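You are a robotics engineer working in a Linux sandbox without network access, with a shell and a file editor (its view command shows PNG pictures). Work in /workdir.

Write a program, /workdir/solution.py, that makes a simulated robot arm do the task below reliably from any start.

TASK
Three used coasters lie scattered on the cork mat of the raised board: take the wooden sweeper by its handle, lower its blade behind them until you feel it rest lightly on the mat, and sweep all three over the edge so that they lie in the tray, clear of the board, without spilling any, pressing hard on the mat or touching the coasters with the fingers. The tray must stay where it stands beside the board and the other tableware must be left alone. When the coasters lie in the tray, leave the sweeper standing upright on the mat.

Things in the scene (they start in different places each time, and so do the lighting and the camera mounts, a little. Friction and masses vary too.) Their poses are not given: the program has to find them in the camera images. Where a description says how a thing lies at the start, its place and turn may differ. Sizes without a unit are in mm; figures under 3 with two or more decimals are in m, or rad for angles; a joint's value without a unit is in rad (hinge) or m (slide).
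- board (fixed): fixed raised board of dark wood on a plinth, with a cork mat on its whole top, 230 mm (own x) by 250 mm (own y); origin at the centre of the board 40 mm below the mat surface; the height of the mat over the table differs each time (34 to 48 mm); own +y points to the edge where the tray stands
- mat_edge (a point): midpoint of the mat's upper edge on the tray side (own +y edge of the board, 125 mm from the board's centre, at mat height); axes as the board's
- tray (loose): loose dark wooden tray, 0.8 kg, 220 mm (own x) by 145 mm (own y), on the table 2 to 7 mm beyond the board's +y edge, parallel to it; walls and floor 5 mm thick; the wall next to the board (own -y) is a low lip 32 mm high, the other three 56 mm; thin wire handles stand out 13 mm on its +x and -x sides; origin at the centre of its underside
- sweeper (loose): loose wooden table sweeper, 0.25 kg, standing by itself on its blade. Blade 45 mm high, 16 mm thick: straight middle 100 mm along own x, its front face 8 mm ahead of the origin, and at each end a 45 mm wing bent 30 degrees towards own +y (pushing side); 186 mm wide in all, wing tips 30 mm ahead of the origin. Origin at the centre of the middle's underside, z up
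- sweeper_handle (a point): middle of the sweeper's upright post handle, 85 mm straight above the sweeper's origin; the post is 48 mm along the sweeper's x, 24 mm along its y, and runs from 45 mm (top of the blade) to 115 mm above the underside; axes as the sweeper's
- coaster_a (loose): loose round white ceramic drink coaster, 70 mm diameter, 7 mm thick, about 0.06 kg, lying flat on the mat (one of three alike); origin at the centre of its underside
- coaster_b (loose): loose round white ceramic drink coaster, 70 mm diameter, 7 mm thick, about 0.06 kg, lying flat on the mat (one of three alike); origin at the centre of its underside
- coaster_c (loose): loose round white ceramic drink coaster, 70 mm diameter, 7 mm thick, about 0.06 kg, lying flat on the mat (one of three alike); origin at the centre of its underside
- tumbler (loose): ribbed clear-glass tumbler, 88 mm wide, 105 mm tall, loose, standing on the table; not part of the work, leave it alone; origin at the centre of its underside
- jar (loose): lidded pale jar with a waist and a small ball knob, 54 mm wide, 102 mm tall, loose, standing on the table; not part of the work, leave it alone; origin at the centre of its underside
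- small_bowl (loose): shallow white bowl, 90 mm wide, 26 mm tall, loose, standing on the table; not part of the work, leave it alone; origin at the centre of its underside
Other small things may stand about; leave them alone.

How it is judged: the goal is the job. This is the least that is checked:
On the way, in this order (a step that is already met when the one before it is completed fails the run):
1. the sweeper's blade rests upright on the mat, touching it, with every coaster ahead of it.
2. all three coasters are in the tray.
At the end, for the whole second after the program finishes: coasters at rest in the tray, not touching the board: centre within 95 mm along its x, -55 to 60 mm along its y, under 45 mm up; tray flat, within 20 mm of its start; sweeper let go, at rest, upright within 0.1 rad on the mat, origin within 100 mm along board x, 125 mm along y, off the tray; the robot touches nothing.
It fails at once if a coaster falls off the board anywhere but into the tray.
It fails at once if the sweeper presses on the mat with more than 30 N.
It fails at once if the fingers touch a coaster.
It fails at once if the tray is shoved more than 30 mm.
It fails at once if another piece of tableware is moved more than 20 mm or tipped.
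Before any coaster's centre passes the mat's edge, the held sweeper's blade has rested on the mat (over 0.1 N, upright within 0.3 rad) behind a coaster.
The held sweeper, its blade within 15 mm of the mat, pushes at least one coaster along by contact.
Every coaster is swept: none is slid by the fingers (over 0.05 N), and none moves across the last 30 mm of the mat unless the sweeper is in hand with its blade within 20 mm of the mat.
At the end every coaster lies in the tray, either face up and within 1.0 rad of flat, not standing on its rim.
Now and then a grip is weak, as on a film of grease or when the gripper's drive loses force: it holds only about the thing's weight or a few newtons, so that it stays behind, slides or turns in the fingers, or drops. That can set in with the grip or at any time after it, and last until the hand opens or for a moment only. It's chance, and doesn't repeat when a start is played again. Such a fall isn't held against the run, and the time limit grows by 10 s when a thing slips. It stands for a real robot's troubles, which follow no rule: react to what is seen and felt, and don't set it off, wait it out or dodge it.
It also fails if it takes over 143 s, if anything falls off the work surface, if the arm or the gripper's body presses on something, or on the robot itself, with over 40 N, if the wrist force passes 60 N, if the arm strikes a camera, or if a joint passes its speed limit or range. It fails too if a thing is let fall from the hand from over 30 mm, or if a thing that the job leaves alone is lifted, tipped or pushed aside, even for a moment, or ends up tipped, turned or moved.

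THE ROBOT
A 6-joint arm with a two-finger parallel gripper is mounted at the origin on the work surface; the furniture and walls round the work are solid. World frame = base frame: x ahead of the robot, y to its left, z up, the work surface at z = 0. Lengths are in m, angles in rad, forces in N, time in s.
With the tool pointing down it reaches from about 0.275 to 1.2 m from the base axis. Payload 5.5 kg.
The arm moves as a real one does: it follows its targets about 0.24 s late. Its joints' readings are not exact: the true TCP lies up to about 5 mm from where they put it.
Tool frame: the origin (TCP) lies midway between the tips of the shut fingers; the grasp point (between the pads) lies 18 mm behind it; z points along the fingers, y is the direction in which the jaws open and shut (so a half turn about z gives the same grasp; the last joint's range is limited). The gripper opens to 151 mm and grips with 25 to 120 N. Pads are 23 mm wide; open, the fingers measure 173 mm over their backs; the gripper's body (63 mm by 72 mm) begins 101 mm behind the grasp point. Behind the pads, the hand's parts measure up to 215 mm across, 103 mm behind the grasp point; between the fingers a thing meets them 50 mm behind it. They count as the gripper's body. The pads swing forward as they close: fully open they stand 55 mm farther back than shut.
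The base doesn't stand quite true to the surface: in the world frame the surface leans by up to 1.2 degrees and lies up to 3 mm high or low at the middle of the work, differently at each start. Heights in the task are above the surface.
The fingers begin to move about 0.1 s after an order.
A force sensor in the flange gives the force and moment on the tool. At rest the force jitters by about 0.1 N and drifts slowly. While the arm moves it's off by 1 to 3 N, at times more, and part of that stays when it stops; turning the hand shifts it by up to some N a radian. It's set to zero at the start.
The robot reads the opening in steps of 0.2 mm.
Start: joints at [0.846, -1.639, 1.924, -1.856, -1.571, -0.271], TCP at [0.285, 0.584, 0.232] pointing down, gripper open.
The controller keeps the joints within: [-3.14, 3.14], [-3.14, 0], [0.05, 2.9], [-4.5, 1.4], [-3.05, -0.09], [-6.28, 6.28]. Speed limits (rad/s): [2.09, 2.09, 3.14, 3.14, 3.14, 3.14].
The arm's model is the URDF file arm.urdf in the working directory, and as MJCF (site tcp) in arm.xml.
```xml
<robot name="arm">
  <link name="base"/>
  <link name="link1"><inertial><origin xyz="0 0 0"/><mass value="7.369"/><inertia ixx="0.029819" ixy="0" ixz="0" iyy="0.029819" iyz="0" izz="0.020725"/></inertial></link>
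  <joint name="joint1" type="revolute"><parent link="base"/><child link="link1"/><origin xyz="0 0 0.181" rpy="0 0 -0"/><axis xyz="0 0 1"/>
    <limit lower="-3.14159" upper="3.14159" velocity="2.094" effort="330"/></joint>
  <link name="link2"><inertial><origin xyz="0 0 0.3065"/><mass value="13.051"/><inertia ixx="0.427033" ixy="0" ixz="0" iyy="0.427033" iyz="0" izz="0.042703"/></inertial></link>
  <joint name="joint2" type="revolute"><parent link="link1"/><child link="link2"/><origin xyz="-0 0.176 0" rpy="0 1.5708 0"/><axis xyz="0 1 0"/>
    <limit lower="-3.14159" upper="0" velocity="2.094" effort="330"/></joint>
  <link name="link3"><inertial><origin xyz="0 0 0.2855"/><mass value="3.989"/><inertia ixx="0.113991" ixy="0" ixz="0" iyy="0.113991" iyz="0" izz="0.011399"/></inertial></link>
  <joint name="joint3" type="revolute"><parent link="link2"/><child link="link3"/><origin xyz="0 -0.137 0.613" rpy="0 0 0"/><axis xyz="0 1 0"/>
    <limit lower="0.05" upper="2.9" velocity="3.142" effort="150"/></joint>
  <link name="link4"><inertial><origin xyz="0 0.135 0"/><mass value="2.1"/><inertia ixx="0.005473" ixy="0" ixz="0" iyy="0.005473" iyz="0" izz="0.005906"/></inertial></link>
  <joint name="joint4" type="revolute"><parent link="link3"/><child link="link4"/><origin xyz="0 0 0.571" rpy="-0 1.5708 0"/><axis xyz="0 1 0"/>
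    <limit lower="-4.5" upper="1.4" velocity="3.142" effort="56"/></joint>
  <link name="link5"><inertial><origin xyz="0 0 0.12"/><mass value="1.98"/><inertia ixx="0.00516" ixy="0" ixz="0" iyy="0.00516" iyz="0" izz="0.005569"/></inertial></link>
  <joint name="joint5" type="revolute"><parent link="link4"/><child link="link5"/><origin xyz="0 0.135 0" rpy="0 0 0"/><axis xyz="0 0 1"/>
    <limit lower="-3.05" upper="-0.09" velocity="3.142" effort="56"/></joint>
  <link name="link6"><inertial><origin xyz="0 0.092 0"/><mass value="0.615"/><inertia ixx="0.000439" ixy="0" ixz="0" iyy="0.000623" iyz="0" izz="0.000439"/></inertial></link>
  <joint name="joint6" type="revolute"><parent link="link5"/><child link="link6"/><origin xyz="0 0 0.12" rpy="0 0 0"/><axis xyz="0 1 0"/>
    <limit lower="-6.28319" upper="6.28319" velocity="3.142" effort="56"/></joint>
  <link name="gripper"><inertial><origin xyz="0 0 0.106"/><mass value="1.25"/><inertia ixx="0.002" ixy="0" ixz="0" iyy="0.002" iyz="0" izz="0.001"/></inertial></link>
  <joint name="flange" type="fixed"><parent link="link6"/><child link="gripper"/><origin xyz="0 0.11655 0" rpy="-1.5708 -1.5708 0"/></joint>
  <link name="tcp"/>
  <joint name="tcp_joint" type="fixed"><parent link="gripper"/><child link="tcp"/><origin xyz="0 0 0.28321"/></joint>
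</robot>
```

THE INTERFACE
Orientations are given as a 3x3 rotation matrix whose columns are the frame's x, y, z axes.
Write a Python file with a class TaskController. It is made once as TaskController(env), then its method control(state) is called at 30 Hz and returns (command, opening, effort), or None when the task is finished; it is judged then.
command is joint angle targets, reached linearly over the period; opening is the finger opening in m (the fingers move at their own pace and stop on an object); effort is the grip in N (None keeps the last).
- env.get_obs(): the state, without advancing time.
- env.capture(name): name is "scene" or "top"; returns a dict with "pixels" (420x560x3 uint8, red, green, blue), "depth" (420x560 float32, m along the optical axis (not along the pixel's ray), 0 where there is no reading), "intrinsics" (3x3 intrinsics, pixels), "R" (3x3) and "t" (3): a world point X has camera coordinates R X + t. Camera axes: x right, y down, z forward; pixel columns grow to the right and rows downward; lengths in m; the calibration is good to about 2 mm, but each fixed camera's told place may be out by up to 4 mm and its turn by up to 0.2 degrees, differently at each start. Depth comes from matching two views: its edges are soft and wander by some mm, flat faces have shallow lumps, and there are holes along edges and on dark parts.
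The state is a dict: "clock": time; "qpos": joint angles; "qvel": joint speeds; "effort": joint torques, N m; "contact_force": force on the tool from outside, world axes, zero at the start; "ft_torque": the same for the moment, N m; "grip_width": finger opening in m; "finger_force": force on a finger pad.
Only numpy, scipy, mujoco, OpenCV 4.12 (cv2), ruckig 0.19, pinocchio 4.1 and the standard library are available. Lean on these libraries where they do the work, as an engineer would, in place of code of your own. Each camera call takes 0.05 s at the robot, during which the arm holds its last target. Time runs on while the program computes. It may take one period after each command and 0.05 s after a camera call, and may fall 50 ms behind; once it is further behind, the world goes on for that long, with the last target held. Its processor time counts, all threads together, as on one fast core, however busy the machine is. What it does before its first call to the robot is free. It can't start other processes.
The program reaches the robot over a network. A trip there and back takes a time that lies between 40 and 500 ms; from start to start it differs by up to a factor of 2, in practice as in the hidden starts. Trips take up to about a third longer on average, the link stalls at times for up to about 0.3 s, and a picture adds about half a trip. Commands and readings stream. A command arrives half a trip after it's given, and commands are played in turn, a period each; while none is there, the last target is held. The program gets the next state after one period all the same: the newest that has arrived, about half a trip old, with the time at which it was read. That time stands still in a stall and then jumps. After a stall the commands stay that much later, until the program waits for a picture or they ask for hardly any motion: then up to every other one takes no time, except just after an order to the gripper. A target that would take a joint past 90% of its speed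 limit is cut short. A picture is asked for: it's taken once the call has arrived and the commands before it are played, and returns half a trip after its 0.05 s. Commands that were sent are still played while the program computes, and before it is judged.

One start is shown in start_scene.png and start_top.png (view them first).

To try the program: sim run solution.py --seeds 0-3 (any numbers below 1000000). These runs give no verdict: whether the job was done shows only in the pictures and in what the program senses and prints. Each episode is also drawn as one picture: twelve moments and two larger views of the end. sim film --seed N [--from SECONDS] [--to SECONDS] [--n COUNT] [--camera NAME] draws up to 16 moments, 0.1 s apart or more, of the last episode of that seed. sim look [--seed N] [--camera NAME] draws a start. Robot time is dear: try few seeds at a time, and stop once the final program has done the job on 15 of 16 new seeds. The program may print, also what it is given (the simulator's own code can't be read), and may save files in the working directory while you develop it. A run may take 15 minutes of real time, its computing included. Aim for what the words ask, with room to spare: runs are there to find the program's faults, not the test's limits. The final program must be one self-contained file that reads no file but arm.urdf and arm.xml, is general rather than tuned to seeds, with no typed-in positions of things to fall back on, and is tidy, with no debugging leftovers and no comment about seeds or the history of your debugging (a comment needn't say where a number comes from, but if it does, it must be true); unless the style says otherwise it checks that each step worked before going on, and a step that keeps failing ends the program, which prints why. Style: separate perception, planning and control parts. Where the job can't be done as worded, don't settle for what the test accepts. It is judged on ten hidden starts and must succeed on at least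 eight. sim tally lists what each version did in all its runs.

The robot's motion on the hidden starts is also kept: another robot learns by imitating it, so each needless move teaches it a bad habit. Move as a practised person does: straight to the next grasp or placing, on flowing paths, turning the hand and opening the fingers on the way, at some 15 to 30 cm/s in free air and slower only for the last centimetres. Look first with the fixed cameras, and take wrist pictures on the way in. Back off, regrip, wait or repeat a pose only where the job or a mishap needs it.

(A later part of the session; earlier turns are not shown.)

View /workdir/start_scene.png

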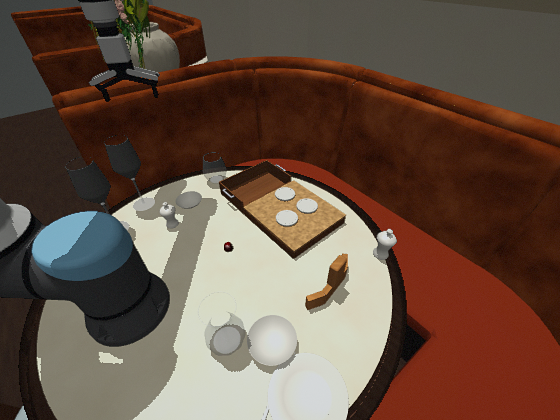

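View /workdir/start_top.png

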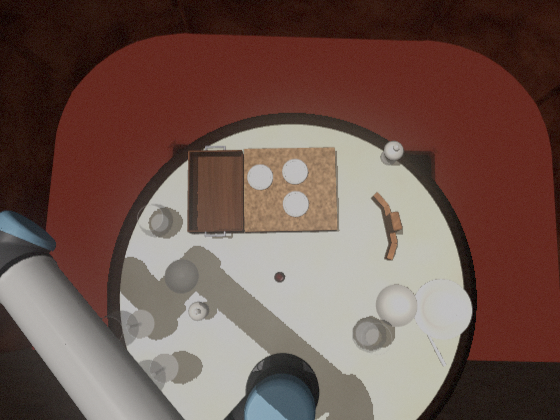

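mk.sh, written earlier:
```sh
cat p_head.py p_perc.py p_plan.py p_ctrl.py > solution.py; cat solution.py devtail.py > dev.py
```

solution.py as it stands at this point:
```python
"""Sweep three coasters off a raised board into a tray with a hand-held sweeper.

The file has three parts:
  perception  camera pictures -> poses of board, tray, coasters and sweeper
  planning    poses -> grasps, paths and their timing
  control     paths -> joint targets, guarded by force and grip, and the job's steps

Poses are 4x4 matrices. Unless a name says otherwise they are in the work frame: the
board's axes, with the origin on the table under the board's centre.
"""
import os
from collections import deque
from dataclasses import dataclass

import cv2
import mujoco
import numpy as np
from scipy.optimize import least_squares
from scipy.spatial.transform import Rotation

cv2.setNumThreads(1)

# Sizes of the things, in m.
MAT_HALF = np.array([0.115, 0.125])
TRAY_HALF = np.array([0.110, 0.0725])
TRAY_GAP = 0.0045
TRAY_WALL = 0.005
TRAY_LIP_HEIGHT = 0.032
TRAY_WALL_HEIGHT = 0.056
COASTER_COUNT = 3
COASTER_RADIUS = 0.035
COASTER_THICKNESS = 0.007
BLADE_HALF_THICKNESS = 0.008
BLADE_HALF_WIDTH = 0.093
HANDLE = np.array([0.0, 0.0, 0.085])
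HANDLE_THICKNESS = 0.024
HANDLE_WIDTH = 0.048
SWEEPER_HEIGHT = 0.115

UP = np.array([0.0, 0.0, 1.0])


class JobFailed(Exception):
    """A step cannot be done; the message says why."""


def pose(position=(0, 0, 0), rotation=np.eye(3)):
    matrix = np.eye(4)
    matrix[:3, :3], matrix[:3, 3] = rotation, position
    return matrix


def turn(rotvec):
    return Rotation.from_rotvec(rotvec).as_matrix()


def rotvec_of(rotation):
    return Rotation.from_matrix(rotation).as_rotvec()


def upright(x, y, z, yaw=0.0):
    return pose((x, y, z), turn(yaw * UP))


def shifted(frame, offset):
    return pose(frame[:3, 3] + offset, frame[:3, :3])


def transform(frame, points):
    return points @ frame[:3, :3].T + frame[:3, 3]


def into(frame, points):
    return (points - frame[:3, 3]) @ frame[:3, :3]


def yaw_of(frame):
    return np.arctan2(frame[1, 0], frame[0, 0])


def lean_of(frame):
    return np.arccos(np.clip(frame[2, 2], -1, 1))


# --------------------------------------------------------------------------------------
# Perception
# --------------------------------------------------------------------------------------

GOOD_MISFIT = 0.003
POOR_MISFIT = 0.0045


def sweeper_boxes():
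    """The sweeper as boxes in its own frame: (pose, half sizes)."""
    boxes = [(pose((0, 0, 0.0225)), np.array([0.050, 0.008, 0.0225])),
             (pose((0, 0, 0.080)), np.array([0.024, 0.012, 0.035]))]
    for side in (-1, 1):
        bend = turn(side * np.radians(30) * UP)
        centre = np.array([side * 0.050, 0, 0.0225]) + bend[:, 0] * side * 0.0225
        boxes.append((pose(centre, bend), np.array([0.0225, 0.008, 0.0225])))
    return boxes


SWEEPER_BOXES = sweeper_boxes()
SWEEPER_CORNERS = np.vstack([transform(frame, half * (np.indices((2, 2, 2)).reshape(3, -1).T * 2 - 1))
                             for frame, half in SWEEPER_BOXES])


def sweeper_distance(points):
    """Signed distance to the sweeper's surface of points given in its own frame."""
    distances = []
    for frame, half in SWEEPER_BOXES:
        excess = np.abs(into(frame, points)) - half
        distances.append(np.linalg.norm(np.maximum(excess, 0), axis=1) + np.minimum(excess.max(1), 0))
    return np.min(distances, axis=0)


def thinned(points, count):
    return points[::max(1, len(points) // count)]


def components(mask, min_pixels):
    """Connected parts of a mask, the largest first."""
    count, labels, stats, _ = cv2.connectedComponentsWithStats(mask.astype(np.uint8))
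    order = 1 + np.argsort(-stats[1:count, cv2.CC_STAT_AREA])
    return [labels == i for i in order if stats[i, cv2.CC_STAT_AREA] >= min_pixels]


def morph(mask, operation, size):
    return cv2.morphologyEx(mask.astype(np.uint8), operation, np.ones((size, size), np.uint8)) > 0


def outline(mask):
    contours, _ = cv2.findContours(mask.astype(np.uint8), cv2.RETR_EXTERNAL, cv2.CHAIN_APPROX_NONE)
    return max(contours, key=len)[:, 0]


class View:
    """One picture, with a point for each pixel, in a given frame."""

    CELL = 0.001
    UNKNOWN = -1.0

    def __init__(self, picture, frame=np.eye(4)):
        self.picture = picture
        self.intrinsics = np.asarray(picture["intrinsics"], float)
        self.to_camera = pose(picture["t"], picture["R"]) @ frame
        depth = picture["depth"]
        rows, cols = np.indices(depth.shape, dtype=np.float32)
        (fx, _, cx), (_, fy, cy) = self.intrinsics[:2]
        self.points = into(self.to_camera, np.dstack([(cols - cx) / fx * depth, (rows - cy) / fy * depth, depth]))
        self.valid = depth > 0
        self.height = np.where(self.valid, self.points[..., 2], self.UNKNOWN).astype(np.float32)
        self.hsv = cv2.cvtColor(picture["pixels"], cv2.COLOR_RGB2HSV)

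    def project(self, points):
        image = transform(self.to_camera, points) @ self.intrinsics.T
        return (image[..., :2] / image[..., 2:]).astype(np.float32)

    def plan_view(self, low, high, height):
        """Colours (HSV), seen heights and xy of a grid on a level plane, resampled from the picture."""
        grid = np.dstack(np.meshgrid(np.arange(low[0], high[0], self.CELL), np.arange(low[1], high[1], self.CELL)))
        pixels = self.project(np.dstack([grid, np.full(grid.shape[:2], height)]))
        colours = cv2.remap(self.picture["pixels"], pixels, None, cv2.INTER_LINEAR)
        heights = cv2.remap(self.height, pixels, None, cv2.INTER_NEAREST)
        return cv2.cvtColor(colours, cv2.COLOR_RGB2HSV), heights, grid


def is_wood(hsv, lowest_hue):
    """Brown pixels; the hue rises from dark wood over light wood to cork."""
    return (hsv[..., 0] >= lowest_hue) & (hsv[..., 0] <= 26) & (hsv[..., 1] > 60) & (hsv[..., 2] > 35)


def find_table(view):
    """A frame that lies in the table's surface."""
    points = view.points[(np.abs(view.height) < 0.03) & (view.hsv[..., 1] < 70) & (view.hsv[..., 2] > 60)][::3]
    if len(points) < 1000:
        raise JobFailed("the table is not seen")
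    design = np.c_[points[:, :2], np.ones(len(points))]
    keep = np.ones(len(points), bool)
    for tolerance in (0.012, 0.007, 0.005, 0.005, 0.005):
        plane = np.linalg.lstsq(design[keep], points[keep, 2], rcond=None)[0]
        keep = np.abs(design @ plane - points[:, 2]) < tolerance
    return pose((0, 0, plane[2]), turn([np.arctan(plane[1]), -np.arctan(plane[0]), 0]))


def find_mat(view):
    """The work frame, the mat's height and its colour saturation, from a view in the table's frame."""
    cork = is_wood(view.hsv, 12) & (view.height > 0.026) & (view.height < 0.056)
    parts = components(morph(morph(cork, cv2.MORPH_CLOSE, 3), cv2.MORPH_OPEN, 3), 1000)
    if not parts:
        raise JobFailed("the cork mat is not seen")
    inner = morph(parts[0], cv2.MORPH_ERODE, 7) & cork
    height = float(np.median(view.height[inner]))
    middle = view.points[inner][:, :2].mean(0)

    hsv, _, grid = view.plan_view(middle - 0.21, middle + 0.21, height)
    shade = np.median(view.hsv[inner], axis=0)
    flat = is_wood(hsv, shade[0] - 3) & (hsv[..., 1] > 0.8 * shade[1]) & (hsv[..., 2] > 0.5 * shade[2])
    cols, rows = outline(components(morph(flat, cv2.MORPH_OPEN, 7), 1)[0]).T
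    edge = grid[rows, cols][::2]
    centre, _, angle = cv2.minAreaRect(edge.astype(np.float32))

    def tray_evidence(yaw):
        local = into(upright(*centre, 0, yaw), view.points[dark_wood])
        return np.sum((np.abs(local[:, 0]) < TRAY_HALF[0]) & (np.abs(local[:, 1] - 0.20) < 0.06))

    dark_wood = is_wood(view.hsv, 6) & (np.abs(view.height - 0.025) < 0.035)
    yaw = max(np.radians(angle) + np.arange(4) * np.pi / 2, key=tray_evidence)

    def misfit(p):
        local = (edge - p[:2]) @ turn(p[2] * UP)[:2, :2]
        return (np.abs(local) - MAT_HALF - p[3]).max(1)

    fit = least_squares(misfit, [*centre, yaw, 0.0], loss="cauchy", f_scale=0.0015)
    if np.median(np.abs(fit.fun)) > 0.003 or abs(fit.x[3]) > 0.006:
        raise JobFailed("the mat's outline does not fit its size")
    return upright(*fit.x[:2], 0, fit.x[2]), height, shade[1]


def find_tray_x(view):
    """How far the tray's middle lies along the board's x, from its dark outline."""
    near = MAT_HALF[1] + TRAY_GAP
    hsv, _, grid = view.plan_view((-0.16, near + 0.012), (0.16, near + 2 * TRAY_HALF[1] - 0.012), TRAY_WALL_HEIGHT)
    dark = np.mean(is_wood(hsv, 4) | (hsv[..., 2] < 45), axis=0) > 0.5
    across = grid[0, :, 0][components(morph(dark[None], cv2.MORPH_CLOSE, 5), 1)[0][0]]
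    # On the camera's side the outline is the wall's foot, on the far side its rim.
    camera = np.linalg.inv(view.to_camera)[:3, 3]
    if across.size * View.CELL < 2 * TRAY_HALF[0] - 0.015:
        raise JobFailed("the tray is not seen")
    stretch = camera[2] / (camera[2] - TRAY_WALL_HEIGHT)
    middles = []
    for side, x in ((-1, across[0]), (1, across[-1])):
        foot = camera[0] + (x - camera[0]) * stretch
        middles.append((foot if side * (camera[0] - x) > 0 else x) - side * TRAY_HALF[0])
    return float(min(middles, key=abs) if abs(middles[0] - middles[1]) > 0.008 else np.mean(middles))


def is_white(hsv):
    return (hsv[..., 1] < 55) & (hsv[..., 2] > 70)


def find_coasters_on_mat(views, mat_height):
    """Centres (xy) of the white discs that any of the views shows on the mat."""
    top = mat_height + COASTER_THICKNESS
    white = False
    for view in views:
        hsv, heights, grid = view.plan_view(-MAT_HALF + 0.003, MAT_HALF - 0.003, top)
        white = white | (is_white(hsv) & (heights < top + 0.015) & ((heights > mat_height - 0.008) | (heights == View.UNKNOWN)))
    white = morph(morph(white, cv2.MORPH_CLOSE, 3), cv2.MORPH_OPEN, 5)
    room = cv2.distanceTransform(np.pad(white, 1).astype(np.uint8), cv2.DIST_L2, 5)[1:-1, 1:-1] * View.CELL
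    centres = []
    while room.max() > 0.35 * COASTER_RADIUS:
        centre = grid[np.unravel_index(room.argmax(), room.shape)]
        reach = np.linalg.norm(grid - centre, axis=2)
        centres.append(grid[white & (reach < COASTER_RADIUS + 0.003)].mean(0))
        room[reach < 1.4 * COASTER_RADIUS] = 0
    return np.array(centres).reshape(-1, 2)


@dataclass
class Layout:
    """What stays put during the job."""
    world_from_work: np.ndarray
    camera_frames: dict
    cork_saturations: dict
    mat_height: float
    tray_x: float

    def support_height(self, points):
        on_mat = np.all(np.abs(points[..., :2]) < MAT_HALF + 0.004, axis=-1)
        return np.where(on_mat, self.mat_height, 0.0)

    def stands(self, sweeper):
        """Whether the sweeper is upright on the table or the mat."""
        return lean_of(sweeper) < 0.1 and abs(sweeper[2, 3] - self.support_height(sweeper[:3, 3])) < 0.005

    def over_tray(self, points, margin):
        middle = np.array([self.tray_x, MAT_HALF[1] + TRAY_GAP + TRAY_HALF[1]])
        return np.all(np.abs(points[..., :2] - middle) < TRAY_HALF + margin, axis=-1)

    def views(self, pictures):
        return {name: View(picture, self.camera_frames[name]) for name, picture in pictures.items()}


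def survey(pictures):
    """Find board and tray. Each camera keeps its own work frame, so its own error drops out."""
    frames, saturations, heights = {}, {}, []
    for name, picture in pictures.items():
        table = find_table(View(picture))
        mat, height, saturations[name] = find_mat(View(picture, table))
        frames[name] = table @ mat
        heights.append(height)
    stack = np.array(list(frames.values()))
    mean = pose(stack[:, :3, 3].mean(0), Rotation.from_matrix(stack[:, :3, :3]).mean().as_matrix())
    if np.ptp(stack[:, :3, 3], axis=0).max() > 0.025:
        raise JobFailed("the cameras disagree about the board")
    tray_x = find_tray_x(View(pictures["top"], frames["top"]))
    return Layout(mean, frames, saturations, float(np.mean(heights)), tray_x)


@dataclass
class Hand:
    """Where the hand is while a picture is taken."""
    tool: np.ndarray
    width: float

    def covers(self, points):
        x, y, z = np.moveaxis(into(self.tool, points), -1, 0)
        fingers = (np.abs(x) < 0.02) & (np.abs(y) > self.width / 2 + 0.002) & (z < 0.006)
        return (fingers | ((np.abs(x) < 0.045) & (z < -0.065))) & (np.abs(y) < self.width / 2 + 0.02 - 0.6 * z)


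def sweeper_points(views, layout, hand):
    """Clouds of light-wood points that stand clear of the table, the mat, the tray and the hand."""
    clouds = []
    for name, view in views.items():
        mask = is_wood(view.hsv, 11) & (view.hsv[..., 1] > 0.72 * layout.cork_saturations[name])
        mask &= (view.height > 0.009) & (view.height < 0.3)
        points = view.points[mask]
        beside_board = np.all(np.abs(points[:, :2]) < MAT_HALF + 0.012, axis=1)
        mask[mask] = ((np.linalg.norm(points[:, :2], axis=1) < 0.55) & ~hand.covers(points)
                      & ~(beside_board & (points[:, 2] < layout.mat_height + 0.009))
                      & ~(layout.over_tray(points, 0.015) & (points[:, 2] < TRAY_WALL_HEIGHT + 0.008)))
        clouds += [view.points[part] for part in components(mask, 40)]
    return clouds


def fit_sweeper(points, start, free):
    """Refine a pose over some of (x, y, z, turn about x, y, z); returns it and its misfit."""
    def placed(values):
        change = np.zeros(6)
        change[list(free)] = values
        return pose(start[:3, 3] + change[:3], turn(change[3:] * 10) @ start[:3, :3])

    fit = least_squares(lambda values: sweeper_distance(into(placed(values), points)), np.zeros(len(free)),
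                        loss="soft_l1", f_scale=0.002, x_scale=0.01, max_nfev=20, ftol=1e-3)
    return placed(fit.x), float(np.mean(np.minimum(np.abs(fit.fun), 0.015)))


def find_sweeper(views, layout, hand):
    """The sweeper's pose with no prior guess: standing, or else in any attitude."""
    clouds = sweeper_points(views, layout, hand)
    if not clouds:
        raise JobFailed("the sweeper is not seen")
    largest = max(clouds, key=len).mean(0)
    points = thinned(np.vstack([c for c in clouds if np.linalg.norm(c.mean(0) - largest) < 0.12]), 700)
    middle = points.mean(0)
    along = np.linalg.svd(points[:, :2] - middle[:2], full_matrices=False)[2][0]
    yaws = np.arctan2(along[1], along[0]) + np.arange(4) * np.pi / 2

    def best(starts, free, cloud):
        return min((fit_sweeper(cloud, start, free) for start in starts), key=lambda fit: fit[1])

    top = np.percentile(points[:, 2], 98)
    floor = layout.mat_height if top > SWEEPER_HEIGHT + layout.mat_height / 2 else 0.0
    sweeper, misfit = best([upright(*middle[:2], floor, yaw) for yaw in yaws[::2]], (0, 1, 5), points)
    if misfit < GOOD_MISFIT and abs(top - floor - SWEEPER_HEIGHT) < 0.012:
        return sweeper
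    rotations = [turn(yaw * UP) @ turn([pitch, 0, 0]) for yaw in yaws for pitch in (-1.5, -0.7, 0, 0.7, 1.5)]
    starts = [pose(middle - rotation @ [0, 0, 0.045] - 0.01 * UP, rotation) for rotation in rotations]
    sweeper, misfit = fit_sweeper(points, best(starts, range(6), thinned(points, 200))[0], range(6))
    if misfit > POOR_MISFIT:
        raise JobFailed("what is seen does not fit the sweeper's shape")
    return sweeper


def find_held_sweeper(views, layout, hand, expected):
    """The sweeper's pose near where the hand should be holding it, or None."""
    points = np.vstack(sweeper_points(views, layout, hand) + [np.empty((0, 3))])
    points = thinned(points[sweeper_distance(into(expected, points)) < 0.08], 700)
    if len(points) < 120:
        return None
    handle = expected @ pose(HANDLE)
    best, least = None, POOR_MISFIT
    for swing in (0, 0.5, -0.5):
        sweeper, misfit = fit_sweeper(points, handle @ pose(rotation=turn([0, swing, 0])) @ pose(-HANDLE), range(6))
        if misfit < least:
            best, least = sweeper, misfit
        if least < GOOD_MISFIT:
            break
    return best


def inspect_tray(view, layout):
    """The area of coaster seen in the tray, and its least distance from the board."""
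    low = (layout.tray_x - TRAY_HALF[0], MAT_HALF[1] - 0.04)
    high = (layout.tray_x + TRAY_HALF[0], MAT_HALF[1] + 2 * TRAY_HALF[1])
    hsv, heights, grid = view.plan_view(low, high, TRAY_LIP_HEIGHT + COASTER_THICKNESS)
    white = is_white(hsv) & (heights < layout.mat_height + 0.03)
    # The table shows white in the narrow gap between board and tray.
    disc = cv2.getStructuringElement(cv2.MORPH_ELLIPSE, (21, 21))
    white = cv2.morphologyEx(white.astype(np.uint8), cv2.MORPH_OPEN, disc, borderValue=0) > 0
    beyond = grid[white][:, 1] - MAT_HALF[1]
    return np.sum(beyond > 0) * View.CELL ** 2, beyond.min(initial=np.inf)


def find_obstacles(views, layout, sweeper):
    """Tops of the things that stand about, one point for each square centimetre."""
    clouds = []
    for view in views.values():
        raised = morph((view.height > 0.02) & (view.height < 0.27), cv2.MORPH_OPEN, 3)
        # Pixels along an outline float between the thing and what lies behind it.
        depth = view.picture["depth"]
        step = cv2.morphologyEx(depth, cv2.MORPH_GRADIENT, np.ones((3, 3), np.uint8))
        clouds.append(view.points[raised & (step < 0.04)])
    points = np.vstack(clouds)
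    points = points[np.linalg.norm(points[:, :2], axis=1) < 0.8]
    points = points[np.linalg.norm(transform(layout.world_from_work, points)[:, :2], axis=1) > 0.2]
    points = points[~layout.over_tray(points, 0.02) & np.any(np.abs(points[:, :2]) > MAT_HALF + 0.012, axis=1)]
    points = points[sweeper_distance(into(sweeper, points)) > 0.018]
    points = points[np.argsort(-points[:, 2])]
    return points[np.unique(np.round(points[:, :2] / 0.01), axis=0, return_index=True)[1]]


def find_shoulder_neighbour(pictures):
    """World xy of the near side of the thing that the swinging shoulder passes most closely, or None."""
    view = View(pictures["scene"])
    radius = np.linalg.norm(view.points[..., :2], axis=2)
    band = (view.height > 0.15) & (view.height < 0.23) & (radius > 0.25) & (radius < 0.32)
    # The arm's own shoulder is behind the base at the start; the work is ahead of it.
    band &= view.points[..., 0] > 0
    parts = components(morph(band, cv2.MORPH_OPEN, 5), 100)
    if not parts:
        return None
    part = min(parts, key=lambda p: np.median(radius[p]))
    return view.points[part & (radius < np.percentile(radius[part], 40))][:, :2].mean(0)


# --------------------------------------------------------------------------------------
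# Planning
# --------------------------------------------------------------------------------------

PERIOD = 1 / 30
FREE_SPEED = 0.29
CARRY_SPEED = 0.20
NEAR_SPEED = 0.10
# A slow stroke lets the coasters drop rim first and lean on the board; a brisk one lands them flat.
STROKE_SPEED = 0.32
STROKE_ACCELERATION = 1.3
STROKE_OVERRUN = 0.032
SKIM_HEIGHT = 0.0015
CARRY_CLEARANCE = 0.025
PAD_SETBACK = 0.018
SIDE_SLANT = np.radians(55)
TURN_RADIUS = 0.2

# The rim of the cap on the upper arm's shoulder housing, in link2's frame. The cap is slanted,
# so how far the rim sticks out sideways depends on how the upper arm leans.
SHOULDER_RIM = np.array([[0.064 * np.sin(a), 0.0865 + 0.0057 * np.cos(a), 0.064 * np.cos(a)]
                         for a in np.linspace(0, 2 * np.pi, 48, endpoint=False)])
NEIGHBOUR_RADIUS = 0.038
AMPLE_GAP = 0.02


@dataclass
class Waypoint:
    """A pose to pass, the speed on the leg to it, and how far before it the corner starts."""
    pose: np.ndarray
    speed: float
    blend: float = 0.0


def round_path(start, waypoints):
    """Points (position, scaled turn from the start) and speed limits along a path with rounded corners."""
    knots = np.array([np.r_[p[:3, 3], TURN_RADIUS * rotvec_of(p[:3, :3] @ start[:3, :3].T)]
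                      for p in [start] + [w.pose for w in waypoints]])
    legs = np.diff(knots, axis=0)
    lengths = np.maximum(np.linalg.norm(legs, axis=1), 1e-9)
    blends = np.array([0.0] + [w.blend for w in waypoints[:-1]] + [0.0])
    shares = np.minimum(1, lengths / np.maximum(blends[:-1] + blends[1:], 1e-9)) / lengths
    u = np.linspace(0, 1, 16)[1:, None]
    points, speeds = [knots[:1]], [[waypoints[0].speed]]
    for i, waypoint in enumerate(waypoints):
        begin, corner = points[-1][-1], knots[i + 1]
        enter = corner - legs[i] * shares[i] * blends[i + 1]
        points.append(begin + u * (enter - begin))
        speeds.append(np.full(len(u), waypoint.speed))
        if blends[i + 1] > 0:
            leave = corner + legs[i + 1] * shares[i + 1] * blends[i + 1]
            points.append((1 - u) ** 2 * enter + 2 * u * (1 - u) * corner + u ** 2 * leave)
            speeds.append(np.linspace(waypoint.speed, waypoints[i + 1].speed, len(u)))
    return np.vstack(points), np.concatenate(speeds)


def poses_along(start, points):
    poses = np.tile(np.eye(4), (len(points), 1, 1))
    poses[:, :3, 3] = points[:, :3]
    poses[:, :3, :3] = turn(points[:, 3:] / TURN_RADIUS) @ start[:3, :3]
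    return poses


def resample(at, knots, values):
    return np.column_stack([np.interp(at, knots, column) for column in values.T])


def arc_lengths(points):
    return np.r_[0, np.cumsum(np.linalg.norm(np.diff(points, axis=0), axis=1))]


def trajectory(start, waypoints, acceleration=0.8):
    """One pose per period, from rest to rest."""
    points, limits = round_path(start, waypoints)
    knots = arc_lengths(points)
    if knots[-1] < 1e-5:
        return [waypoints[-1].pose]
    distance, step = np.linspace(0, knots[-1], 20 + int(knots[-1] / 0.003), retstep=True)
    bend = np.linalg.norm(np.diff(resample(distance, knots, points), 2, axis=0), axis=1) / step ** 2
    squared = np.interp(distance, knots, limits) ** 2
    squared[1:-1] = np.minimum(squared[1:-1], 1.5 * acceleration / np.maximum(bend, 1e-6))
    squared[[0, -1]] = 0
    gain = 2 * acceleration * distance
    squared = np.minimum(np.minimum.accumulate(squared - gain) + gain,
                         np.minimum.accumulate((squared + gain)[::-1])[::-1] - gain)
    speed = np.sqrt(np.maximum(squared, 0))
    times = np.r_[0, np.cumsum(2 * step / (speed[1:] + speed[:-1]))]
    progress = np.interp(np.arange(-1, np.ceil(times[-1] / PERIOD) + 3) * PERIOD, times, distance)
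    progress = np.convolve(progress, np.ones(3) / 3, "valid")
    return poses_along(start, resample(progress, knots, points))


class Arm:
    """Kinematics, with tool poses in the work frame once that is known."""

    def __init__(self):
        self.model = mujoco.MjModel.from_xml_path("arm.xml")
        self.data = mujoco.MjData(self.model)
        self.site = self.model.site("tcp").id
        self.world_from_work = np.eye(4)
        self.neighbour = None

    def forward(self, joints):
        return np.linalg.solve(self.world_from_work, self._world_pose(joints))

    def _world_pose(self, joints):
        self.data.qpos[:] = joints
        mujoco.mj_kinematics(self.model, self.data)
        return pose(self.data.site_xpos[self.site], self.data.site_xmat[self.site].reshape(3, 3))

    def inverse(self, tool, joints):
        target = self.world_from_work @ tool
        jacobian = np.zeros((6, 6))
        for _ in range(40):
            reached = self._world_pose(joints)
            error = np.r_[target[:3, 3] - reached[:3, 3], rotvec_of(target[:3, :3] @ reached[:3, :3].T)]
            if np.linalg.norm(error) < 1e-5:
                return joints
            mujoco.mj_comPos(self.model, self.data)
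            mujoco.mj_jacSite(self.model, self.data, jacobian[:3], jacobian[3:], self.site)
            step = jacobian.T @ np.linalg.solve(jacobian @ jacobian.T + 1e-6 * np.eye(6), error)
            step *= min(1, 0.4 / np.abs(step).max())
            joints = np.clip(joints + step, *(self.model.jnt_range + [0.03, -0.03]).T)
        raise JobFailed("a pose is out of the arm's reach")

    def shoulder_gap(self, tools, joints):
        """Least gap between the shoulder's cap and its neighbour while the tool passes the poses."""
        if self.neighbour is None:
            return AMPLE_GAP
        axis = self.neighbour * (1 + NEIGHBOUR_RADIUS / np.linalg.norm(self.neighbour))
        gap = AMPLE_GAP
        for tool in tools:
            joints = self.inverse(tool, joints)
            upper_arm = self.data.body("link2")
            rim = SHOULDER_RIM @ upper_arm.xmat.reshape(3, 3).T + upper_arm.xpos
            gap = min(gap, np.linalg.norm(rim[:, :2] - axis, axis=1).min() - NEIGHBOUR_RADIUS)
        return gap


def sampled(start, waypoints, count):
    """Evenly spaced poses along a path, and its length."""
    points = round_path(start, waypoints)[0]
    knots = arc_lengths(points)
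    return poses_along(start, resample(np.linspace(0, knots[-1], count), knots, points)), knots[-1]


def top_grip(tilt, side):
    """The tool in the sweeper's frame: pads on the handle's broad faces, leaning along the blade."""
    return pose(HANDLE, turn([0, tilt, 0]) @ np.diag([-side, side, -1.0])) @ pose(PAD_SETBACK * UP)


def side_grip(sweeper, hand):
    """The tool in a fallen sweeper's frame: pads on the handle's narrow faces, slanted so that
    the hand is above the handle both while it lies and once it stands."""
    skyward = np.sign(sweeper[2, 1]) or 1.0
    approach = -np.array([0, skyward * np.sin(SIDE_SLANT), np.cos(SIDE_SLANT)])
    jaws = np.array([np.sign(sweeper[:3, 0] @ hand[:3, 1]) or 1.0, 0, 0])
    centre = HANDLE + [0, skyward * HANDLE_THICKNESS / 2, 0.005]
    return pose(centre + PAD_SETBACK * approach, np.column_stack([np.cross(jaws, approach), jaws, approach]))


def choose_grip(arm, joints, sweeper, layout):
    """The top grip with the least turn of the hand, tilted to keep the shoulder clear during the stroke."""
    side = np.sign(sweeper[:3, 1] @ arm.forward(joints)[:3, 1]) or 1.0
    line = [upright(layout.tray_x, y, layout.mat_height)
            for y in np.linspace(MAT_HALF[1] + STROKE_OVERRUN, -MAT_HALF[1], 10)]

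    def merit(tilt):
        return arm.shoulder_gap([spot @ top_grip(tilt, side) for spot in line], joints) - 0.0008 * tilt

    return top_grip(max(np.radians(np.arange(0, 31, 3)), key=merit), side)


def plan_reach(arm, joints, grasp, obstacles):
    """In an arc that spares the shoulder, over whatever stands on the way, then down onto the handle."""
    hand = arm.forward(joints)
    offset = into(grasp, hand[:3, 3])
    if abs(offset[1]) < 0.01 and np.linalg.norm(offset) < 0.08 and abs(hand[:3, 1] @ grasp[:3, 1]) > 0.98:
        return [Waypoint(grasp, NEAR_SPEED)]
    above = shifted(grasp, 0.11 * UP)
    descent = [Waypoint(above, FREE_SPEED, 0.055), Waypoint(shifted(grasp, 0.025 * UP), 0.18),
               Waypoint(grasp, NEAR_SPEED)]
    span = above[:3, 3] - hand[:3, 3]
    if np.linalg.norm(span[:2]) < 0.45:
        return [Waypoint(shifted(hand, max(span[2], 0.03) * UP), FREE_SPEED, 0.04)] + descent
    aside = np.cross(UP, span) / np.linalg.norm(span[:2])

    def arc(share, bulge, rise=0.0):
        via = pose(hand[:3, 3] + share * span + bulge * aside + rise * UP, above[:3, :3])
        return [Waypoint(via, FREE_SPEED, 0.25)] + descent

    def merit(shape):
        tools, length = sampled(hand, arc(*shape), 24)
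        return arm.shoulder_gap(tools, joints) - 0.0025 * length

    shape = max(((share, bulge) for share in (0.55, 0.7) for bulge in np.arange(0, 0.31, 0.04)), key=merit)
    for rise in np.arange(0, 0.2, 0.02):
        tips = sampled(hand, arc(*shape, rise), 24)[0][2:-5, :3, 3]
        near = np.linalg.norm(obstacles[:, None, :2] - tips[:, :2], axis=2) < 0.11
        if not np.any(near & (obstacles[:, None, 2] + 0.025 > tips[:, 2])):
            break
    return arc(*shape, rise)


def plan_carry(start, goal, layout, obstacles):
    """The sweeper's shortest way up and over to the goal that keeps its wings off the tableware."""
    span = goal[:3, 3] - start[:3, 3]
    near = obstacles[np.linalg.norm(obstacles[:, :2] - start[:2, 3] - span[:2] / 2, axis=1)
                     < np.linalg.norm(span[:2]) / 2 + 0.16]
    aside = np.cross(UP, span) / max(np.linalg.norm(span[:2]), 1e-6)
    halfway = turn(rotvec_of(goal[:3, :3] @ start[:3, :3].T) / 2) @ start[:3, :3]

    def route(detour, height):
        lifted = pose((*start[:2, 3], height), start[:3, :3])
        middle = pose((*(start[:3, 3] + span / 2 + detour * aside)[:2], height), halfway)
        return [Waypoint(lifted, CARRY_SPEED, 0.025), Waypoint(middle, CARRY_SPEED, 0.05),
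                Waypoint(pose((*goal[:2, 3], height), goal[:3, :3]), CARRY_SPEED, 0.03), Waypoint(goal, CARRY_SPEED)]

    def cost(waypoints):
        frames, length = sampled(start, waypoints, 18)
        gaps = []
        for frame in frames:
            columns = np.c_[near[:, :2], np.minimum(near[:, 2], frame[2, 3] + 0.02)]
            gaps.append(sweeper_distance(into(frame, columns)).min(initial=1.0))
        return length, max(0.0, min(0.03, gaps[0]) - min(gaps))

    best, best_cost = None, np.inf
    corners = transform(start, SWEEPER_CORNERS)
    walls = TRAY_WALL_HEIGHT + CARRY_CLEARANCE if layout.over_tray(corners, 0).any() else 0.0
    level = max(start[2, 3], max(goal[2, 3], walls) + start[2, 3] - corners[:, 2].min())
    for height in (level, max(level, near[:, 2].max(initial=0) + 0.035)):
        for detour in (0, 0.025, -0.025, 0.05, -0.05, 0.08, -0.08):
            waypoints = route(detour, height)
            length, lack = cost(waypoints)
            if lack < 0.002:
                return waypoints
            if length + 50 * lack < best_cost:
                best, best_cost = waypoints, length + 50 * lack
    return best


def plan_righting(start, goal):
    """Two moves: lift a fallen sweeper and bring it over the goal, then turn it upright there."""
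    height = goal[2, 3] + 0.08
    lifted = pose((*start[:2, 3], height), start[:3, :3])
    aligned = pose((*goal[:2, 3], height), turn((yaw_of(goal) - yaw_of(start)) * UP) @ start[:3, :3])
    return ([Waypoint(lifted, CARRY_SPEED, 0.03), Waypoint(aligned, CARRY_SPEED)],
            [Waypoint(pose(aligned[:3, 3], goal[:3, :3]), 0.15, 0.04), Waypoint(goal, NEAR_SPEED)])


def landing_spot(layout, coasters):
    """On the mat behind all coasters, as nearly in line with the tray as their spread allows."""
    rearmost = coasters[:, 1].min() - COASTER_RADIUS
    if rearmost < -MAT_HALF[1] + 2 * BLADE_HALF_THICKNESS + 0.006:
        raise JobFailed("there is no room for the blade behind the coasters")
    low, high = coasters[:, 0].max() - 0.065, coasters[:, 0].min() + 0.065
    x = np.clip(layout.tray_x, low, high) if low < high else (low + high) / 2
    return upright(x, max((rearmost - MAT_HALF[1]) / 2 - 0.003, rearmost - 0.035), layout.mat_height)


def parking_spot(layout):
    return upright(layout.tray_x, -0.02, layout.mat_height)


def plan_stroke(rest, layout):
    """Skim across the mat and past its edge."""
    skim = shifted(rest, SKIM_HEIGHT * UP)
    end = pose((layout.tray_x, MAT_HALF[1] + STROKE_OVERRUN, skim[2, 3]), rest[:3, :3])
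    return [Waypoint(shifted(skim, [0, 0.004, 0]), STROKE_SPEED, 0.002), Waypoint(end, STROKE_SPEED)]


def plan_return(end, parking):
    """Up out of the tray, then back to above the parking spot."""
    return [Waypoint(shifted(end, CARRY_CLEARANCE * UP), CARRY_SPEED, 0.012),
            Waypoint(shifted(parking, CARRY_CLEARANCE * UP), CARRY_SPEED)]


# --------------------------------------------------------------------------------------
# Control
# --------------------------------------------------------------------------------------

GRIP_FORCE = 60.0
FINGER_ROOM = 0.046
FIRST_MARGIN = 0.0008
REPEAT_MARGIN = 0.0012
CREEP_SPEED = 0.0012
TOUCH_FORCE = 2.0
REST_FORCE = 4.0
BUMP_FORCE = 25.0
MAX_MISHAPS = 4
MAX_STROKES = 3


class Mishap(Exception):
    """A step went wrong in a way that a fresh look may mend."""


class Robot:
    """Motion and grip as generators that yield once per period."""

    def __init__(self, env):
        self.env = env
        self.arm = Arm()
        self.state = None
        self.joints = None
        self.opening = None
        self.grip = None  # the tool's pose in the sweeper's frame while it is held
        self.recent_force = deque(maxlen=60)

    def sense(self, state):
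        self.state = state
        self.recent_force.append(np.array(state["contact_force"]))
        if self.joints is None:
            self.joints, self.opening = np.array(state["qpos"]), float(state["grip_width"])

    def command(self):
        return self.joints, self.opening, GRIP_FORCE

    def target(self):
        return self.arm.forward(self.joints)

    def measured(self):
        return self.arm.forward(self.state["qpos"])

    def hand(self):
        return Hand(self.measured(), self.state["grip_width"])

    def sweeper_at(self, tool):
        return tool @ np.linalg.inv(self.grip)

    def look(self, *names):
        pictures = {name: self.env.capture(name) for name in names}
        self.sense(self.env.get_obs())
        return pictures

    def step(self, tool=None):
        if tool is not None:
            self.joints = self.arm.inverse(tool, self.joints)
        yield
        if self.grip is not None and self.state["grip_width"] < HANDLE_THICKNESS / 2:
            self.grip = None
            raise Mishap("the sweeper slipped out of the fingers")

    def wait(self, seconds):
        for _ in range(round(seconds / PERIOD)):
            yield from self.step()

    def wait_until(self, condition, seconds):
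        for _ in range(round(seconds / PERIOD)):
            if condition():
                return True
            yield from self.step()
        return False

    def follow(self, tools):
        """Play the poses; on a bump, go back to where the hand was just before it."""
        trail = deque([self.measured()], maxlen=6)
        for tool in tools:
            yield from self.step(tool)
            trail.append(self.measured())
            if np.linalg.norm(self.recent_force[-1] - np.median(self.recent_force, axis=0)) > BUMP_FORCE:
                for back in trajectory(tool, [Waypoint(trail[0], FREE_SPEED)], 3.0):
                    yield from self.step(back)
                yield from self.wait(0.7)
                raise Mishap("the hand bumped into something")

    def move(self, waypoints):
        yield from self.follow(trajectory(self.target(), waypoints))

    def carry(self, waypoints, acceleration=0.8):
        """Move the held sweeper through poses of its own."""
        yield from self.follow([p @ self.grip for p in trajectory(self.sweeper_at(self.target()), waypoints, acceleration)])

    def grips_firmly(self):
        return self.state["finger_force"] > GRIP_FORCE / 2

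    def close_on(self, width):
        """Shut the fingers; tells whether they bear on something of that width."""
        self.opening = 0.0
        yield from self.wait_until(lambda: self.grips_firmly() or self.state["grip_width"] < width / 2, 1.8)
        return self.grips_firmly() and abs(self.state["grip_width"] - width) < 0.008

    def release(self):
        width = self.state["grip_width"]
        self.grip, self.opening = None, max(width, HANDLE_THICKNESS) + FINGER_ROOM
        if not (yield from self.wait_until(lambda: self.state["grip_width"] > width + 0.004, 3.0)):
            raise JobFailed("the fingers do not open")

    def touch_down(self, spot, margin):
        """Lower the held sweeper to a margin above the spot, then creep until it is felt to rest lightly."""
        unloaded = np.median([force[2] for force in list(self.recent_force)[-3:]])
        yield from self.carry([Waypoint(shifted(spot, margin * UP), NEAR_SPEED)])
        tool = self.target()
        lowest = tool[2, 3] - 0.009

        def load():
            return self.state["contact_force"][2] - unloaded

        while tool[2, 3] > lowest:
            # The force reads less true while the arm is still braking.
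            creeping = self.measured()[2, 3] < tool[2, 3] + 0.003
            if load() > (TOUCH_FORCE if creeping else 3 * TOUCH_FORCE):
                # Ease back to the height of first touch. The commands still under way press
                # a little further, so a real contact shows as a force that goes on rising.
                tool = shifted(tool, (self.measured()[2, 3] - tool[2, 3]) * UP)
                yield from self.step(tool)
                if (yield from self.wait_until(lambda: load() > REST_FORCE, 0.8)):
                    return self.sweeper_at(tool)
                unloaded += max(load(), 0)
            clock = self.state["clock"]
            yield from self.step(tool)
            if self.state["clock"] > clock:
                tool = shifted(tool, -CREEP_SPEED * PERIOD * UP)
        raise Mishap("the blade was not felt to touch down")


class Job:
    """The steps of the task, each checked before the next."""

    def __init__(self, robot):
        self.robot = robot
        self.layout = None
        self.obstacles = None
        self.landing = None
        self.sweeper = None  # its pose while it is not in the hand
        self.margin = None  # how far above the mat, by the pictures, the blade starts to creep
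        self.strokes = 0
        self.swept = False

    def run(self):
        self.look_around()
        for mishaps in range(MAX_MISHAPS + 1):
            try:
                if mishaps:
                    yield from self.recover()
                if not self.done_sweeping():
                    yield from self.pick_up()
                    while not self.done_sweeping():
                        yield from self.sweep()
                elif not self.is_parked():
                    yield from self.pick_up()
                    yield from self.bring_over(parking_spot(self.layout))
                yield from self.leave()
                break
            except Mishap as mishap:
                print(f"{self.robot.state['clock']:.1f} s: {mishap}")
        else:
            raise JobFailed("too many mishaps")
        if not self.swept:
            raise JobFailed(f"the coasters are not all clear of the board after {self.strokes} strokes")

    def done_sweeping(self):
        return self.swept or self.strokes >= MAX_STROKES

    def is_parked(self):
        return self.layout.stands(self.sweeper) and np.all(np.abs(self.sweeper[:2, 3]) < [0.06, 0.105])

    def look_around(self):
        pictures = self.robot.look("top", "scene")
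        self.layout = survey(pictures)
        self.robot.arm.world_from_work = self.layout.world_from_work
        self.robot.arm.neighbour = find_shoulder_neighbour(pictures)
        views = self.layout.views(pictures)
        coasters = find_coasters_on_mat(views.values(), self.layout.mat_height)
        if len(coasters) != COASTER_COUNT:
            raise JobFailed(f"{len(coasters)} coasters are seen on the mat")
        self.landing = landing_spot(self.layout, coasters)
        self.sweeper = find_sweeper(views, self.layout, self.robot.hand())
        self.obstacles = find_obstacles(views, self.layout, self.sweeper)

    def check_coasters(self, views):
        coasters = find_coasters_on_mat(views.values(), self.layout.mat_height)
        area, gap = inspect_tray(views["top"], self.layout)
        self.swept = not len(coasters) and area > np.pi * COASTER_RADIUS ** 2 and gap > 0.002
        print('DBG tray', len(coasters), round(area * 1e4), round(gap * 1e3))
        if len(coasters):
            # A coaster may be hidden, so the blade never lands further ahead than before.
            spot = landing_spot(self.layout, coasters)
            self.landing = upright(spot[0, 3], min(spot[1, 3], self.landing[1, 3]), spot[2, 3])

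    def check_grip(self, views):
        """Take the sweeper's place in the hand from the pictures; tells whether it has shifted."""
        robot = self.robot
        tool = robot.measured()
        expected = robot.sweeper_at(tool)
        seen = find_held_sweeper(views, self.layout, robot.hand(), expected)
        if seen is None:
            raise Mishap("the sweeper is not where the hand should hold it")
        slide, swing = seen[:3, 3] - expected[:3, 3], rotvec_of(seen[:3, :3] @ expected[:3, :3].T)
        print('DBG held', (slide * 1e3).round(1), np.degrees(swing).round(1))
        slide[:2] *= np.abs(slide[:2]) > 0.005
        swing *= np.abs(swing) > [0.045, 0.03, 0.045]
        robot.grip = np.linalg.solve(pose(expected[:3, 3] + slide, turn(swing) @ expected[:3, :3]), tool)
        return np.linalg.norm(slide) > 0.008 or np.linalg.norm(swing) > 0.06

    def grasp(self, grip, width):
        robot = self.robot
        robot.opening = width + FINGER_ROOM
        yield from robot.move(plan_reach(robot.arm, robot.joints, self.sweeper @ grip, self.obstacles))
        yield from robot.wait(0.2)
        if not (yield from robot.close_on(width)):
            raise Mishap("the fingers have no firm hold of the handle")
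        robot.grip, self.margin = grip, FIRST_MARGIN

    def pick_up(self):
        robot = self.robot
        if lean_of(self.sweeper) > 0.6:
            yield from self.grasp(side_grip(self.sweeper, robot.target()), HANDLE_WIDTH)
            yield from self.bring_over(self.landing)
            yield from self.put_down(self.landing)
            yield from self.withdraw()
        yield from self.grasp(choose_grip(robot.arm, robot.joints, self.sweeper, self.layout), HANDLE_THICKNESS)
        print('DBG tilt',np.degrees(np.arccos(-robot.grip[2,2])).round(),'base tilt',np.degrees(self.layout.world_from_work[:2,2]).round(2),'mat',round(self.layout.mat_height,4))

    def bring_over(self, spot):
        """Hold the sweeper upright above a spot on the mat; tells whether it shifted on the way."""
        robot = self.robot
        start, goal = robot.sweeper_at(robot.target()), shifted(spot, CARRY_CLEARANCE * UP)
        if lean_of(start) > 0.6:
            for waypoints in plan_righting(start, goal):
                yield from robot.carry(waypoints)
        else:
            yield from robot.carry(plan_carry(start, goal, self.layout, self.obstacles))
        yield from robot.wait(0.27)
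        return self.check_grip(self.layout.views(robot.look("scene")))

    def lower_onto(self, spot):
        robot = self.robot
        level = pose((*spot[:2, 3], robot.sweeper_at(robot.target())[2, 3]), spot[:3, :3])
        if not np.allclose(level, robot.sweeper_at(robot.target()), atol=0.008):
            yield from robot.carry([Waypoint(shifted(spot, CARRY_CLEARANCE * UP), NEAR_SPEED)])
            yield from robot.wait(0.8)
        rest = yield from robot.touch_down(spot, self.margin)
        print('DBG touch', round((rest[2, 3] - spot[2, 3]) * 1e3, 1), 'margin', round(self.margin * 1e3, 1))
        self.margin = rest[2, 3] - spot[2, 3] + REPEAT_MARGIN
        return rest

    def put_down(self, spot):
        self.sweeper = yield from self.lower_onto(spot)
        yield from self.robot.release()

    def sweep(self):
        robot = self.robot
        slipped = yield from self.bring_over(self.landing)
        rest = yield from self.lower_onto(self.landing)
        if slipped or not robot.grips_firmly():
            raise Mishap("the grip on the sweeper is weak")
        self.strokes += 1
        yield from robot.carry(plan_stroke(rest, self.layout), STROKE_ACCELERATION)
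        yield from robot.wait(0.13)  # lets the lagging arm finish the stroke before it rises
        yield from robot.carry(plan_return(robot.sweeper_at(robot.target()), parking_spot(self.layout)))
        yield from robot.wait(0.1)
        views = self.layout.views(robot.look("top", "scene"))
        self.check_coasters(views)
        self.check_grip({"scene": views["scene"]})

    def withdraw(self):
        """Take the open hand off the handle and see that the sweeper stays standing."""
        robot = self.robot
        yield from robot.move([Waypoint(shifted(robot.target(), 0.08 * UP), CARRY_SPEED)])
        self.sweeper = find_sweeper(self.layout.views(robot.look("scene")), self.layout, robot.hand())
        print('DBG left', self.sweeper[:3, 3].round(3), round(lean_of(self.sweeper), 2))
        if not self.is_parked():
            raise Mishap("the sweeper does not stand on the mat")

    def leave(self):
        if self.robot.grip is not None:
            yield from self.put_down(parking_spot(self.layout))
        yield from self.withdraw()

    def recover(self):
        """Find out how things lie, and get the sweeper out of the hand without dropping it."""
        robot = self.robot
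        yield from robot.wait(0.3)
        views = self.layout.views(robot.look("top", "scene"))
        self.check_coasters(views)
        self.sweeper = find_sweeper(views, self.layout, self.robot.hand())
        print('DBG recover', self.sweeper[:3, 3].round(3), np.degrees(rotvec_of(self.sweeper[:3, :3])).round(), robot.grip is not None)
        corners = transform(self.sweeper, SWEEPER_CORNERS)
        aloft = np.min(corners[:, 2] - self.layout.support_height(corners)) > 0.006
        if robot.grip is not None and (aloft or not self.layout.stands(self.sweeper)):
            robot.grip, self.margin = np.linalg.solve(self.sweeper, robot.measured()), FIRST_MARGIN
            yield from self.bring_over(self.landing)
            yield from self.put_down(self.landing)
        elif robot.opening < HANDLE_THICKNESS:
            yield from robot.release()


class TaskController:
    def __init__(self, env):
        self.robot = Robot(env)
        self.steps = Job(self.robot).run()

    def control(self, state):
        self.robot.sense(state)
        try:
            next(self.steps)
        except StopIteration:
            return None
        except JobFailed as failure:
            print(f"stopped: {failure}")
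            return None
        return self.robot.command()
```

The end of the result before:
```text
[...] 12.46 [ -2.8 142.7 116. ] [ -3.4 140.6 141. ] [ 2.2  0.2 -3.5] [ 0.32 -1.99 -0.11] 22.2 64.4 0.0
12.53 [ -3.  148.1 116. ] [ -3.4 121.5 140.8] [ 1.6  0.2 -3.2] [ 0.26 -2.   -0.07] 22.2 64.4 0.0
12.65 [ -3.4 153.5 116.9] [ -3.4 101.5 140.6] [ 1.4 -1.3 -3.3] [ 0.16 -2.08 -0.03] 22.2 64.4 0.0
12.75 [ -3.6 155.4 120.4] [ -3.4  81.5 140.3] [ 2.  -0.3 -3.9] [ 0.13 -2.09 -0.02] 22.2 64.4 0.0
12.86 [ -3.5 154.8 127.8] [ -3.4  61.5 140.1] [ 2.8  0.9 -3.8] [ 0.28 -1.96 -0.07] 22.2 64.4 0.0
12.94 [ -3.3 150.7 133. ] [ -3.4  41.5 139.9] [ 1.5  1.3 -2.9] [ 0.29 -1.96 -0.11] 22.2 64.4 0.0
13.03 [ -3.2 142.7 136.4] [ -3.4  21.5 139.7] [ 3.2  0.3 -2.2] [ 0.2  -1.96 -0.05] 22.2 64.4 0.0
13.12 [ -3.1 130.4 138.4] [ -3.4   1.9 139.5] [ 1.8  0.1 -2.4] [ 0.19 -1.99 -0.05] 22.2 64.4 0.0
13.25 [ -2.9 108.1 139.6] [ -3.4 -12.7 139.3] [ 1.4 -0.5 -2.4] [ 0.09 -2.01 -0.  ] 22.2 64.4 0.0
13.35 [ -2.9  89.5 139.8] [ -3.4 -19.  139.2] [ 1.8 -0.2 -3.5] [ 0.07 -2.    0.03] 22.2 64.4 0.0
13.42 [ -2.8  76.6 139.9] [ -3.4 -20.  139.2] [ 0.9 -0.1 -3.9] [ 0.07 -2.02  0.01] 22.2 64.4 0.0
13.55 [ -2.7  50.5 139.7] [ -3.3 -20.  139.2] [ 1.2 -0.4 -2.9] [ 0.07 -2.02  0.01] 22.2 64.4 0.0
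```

```bash
cd /workdir; python3 - <<'E'
s=open('p_ctrl.py').read()
s=s.replace("FIRST_MARGIN = 0.0008\nREPEAT_MARGIN = 0.0012\n","CREEP_MARGIN = 0.0016\n")
s=s.replace("        self.margin = None  # how far above the mat, by the pictures, the blade starts to creep\n","")
s=s.replace("robot.grip, self.margin = grip, FIRST_MARGIN","robot.grip = grip").replace("robot.grip, self.margin = np.linalg.solve(self.sweeper, robot.measured()), FIRST_MARGIN","robot.grip = np.linalg.solve(self.sweeper, robot.measured())")
s=s.replace("touch_down(spot, self.margin)","touch_down(spot)").replace(", 'margin', round(self.margin * 1e3, 1))",")").replace("        self.margin = rest[2, 3] - spot[2, 3] + REPEAT_MARGIN\n","")
s=s.replace("def touch_down(self, spot, margin)","def touch_down(self, spot)").replace("to a margin above","to just above").replace("margin * UP","CREEP_MARGIN * UP")
s=s.replace("return np.linalg.norm(slide) > 0.008 or np.linalg.norm(swing) > 0.06","return max(abs(slide[0]), abs(slide[2])) > 0.008 or np.linalg.norm(swing) > 0.06")
open('p_ctrl.py','w').write(s)
E
sh mk.sh
cat > inj.py <<'E'


_Job = Job
class Job(_Job):
    knocked = False
    def pick_up(self):
        if MODE in ('back', 'front') and not self.knocked:
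            self.knocked = True; r = self.robot; d = -1 if MODE == 'back' else 1
            g = choose_grip(r.arm, r.joints, self.sweeper, self.layout)
            r.opening = 0.0
            at = lambda y: self.sweeper @ pose((0, y, 0.025)) @ g
            yield from r.move(plan_reach(r.arm, r.joints, at(-d * .05), self.obstacles))
            yield from r.move([Waypoint(at(d * (.03 if d < 0 else .065)), .1, .005), Waypoint(shifted(at(d * .03), .06 * UP), .2)])
            yield from r.wait(1)
            raise Mishap('knocked')
        yield from _Job.pick_up(self)
_T = TaskController
class TaskController(_T):
    n = None
    def control(s, st):
        r = _T.control(s, st)
        if r is None: return r
        R = s.robot
        if s.n is None and R.grip is not None:
            p = R.sweeper_at(R.target())[:3, 3]; s.far = getattr(s, 'far', False) or p[1] > .15
            if dict(stay=True, ret=s.far and p[1] < .08, tray=p[1] > .15, land=p[1] > -.115, mid=p[1] > 0).get(MODE): s.n = 0
        if s.n is not None and s.n < 30:
            s.n += 1; return r[0], (.05 if MODE in ('ret','land') else .028), r[2]
        return r
E
for m in stay ret tray land mid back front; do (cat solution.py; echo "MODE='$m'"; cat devtail.py inj.py) > inj_$m.py; done
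cat > mki.sh <<'E'
sh mk.sh; for m in stay ret tray land mid back front; do (cat solution.py; echo "MODE='$m'"; cat devtail.py inj.py) > inj_$m.py; done
E
sim run inj_stay.py --seeds 11; sim run inj_ret.py --seeds 13;  sim run inj_back.py --seeds 4
```

```text
seed 11: ran (34.08 s, 0.36 s of it while the program computed)
  peaks (forces smoothed over 0.04 s; joint_speed as a share of its limit): {'wrist_N': 11.68, 'joint_speed': 0.23}
  printed:
    DBG tilt 30.0 base tilt [-0.28  0.48] mat 0.0349
    9.6 s: the sweeper is not where the hand should hold it
    9.7 s: the sweeper slipped out of the fingers
    DBG tray 3 0 -40
    DBG recover [-0.078 -0.194  0.   ] [ 0.  0. 10.] False
    DBG tilt 30.0 base tilt [-0.28  0.48] mat 0.0349
    DBG held [-3.4 -0.8 -2.7] [-0.4 -0.5 -0.2]
    DBG touch -1.5
    DBG tray 0 97 19
    DBG held [-2.3  3.  -0.8] [ 1.1 -0.6 -0. ]
    DBG touch -1.5
    DBG left [ 0.004 -0.018  0.035] 0.0
    /workdir/data/r_1799219070.950.pkl end 31.65
seed 11 drawn, picture: /workdir/pics/film_26_11.png
1 run
seed 13: ran (47.62 s, 0.77 s of it while the program computed)
  peaks (forces smoothed over 0.04 s; joint_speed as a share of its limit): {'wrist_N': 20.63, 'joint_speed': 0.58}
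  printed:
    DBG tilt 30.0 base tilt [ 0.59 -0.24] mat 0.0421
    DBG held [ 0.5 -0.8 -2.8] [ 0.2 -0.8  0.8]
    DBG touch -1.1
    DBG tray 0 98 15
    DBG held [  7.5  84.8 -11.5] [90.5 -1.8 -2. ]
    18.9 s: the sweeper slipped out of the fingers
    DBG tray 0 95 15
    DBG recover [0.014 0.065 0.056] [91. -1. -2.] False
    DBG held [ 1.1 -2.2  6.6] [-0.4  0.5 -0.1]
    DBG touch 0.8
    DBG left [ 0.009 -0.095  0.042] 0.0
    DBG tilt 30.0 base tilt [ 0.59 -0.24] mat 0.0421
    DBG held [ 1.5 -4.8 -1.6] [-0.9 -0.3 -0.3]
    DBG touch -0.8
    DBG left [ 0.008 -0.018  0.042] 0.0
    /workdir/data/r_1799219176.601.pkl end 45.27
seed 13 drawn, picture: /workdir/pics/film_27_13.png
1 run
seed 4: ran (42.94 s, 0.7 s of it while the program computed)
  peaks (forces smoothed over 0.04 s; joint_speed as a share of its limit): {'wrist_N': 15.26, 'joint_speed': 0.34}
  printed:
    8.0 s: knocked
    DBG tray 3 0 -40
    DBG recover [-0.054 -0.234  0.012] [90.  5.  4.] False
    DBG held [ 2.1  4.9 -0.3] [-0.2 -1.2  1.1]
    DBG touch 1.6
    DBG left [ 0.001 -0.084  0.045] 0.0
    DBG tilt 30.0 base tilt [0.84 0.25] mat 0.045
    DBG held [ 0.5  1.3 -1.6] [-1.4 -0.3  0.3]
    DBG touch -1.1
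    DBG tray 0 87 22
    DBG held [-0.   3.4 -1. ] [-0.1 -0.  -0.5]
    DBG touch -1.5
    DBG left [ 0.001 -0.017  0.045] 0.0
    /workdir/data/r_1799219267.523.pkl end 40.62
seed 4 drawn, picture: /workdir/pics/film_28_4.png
1 run
```

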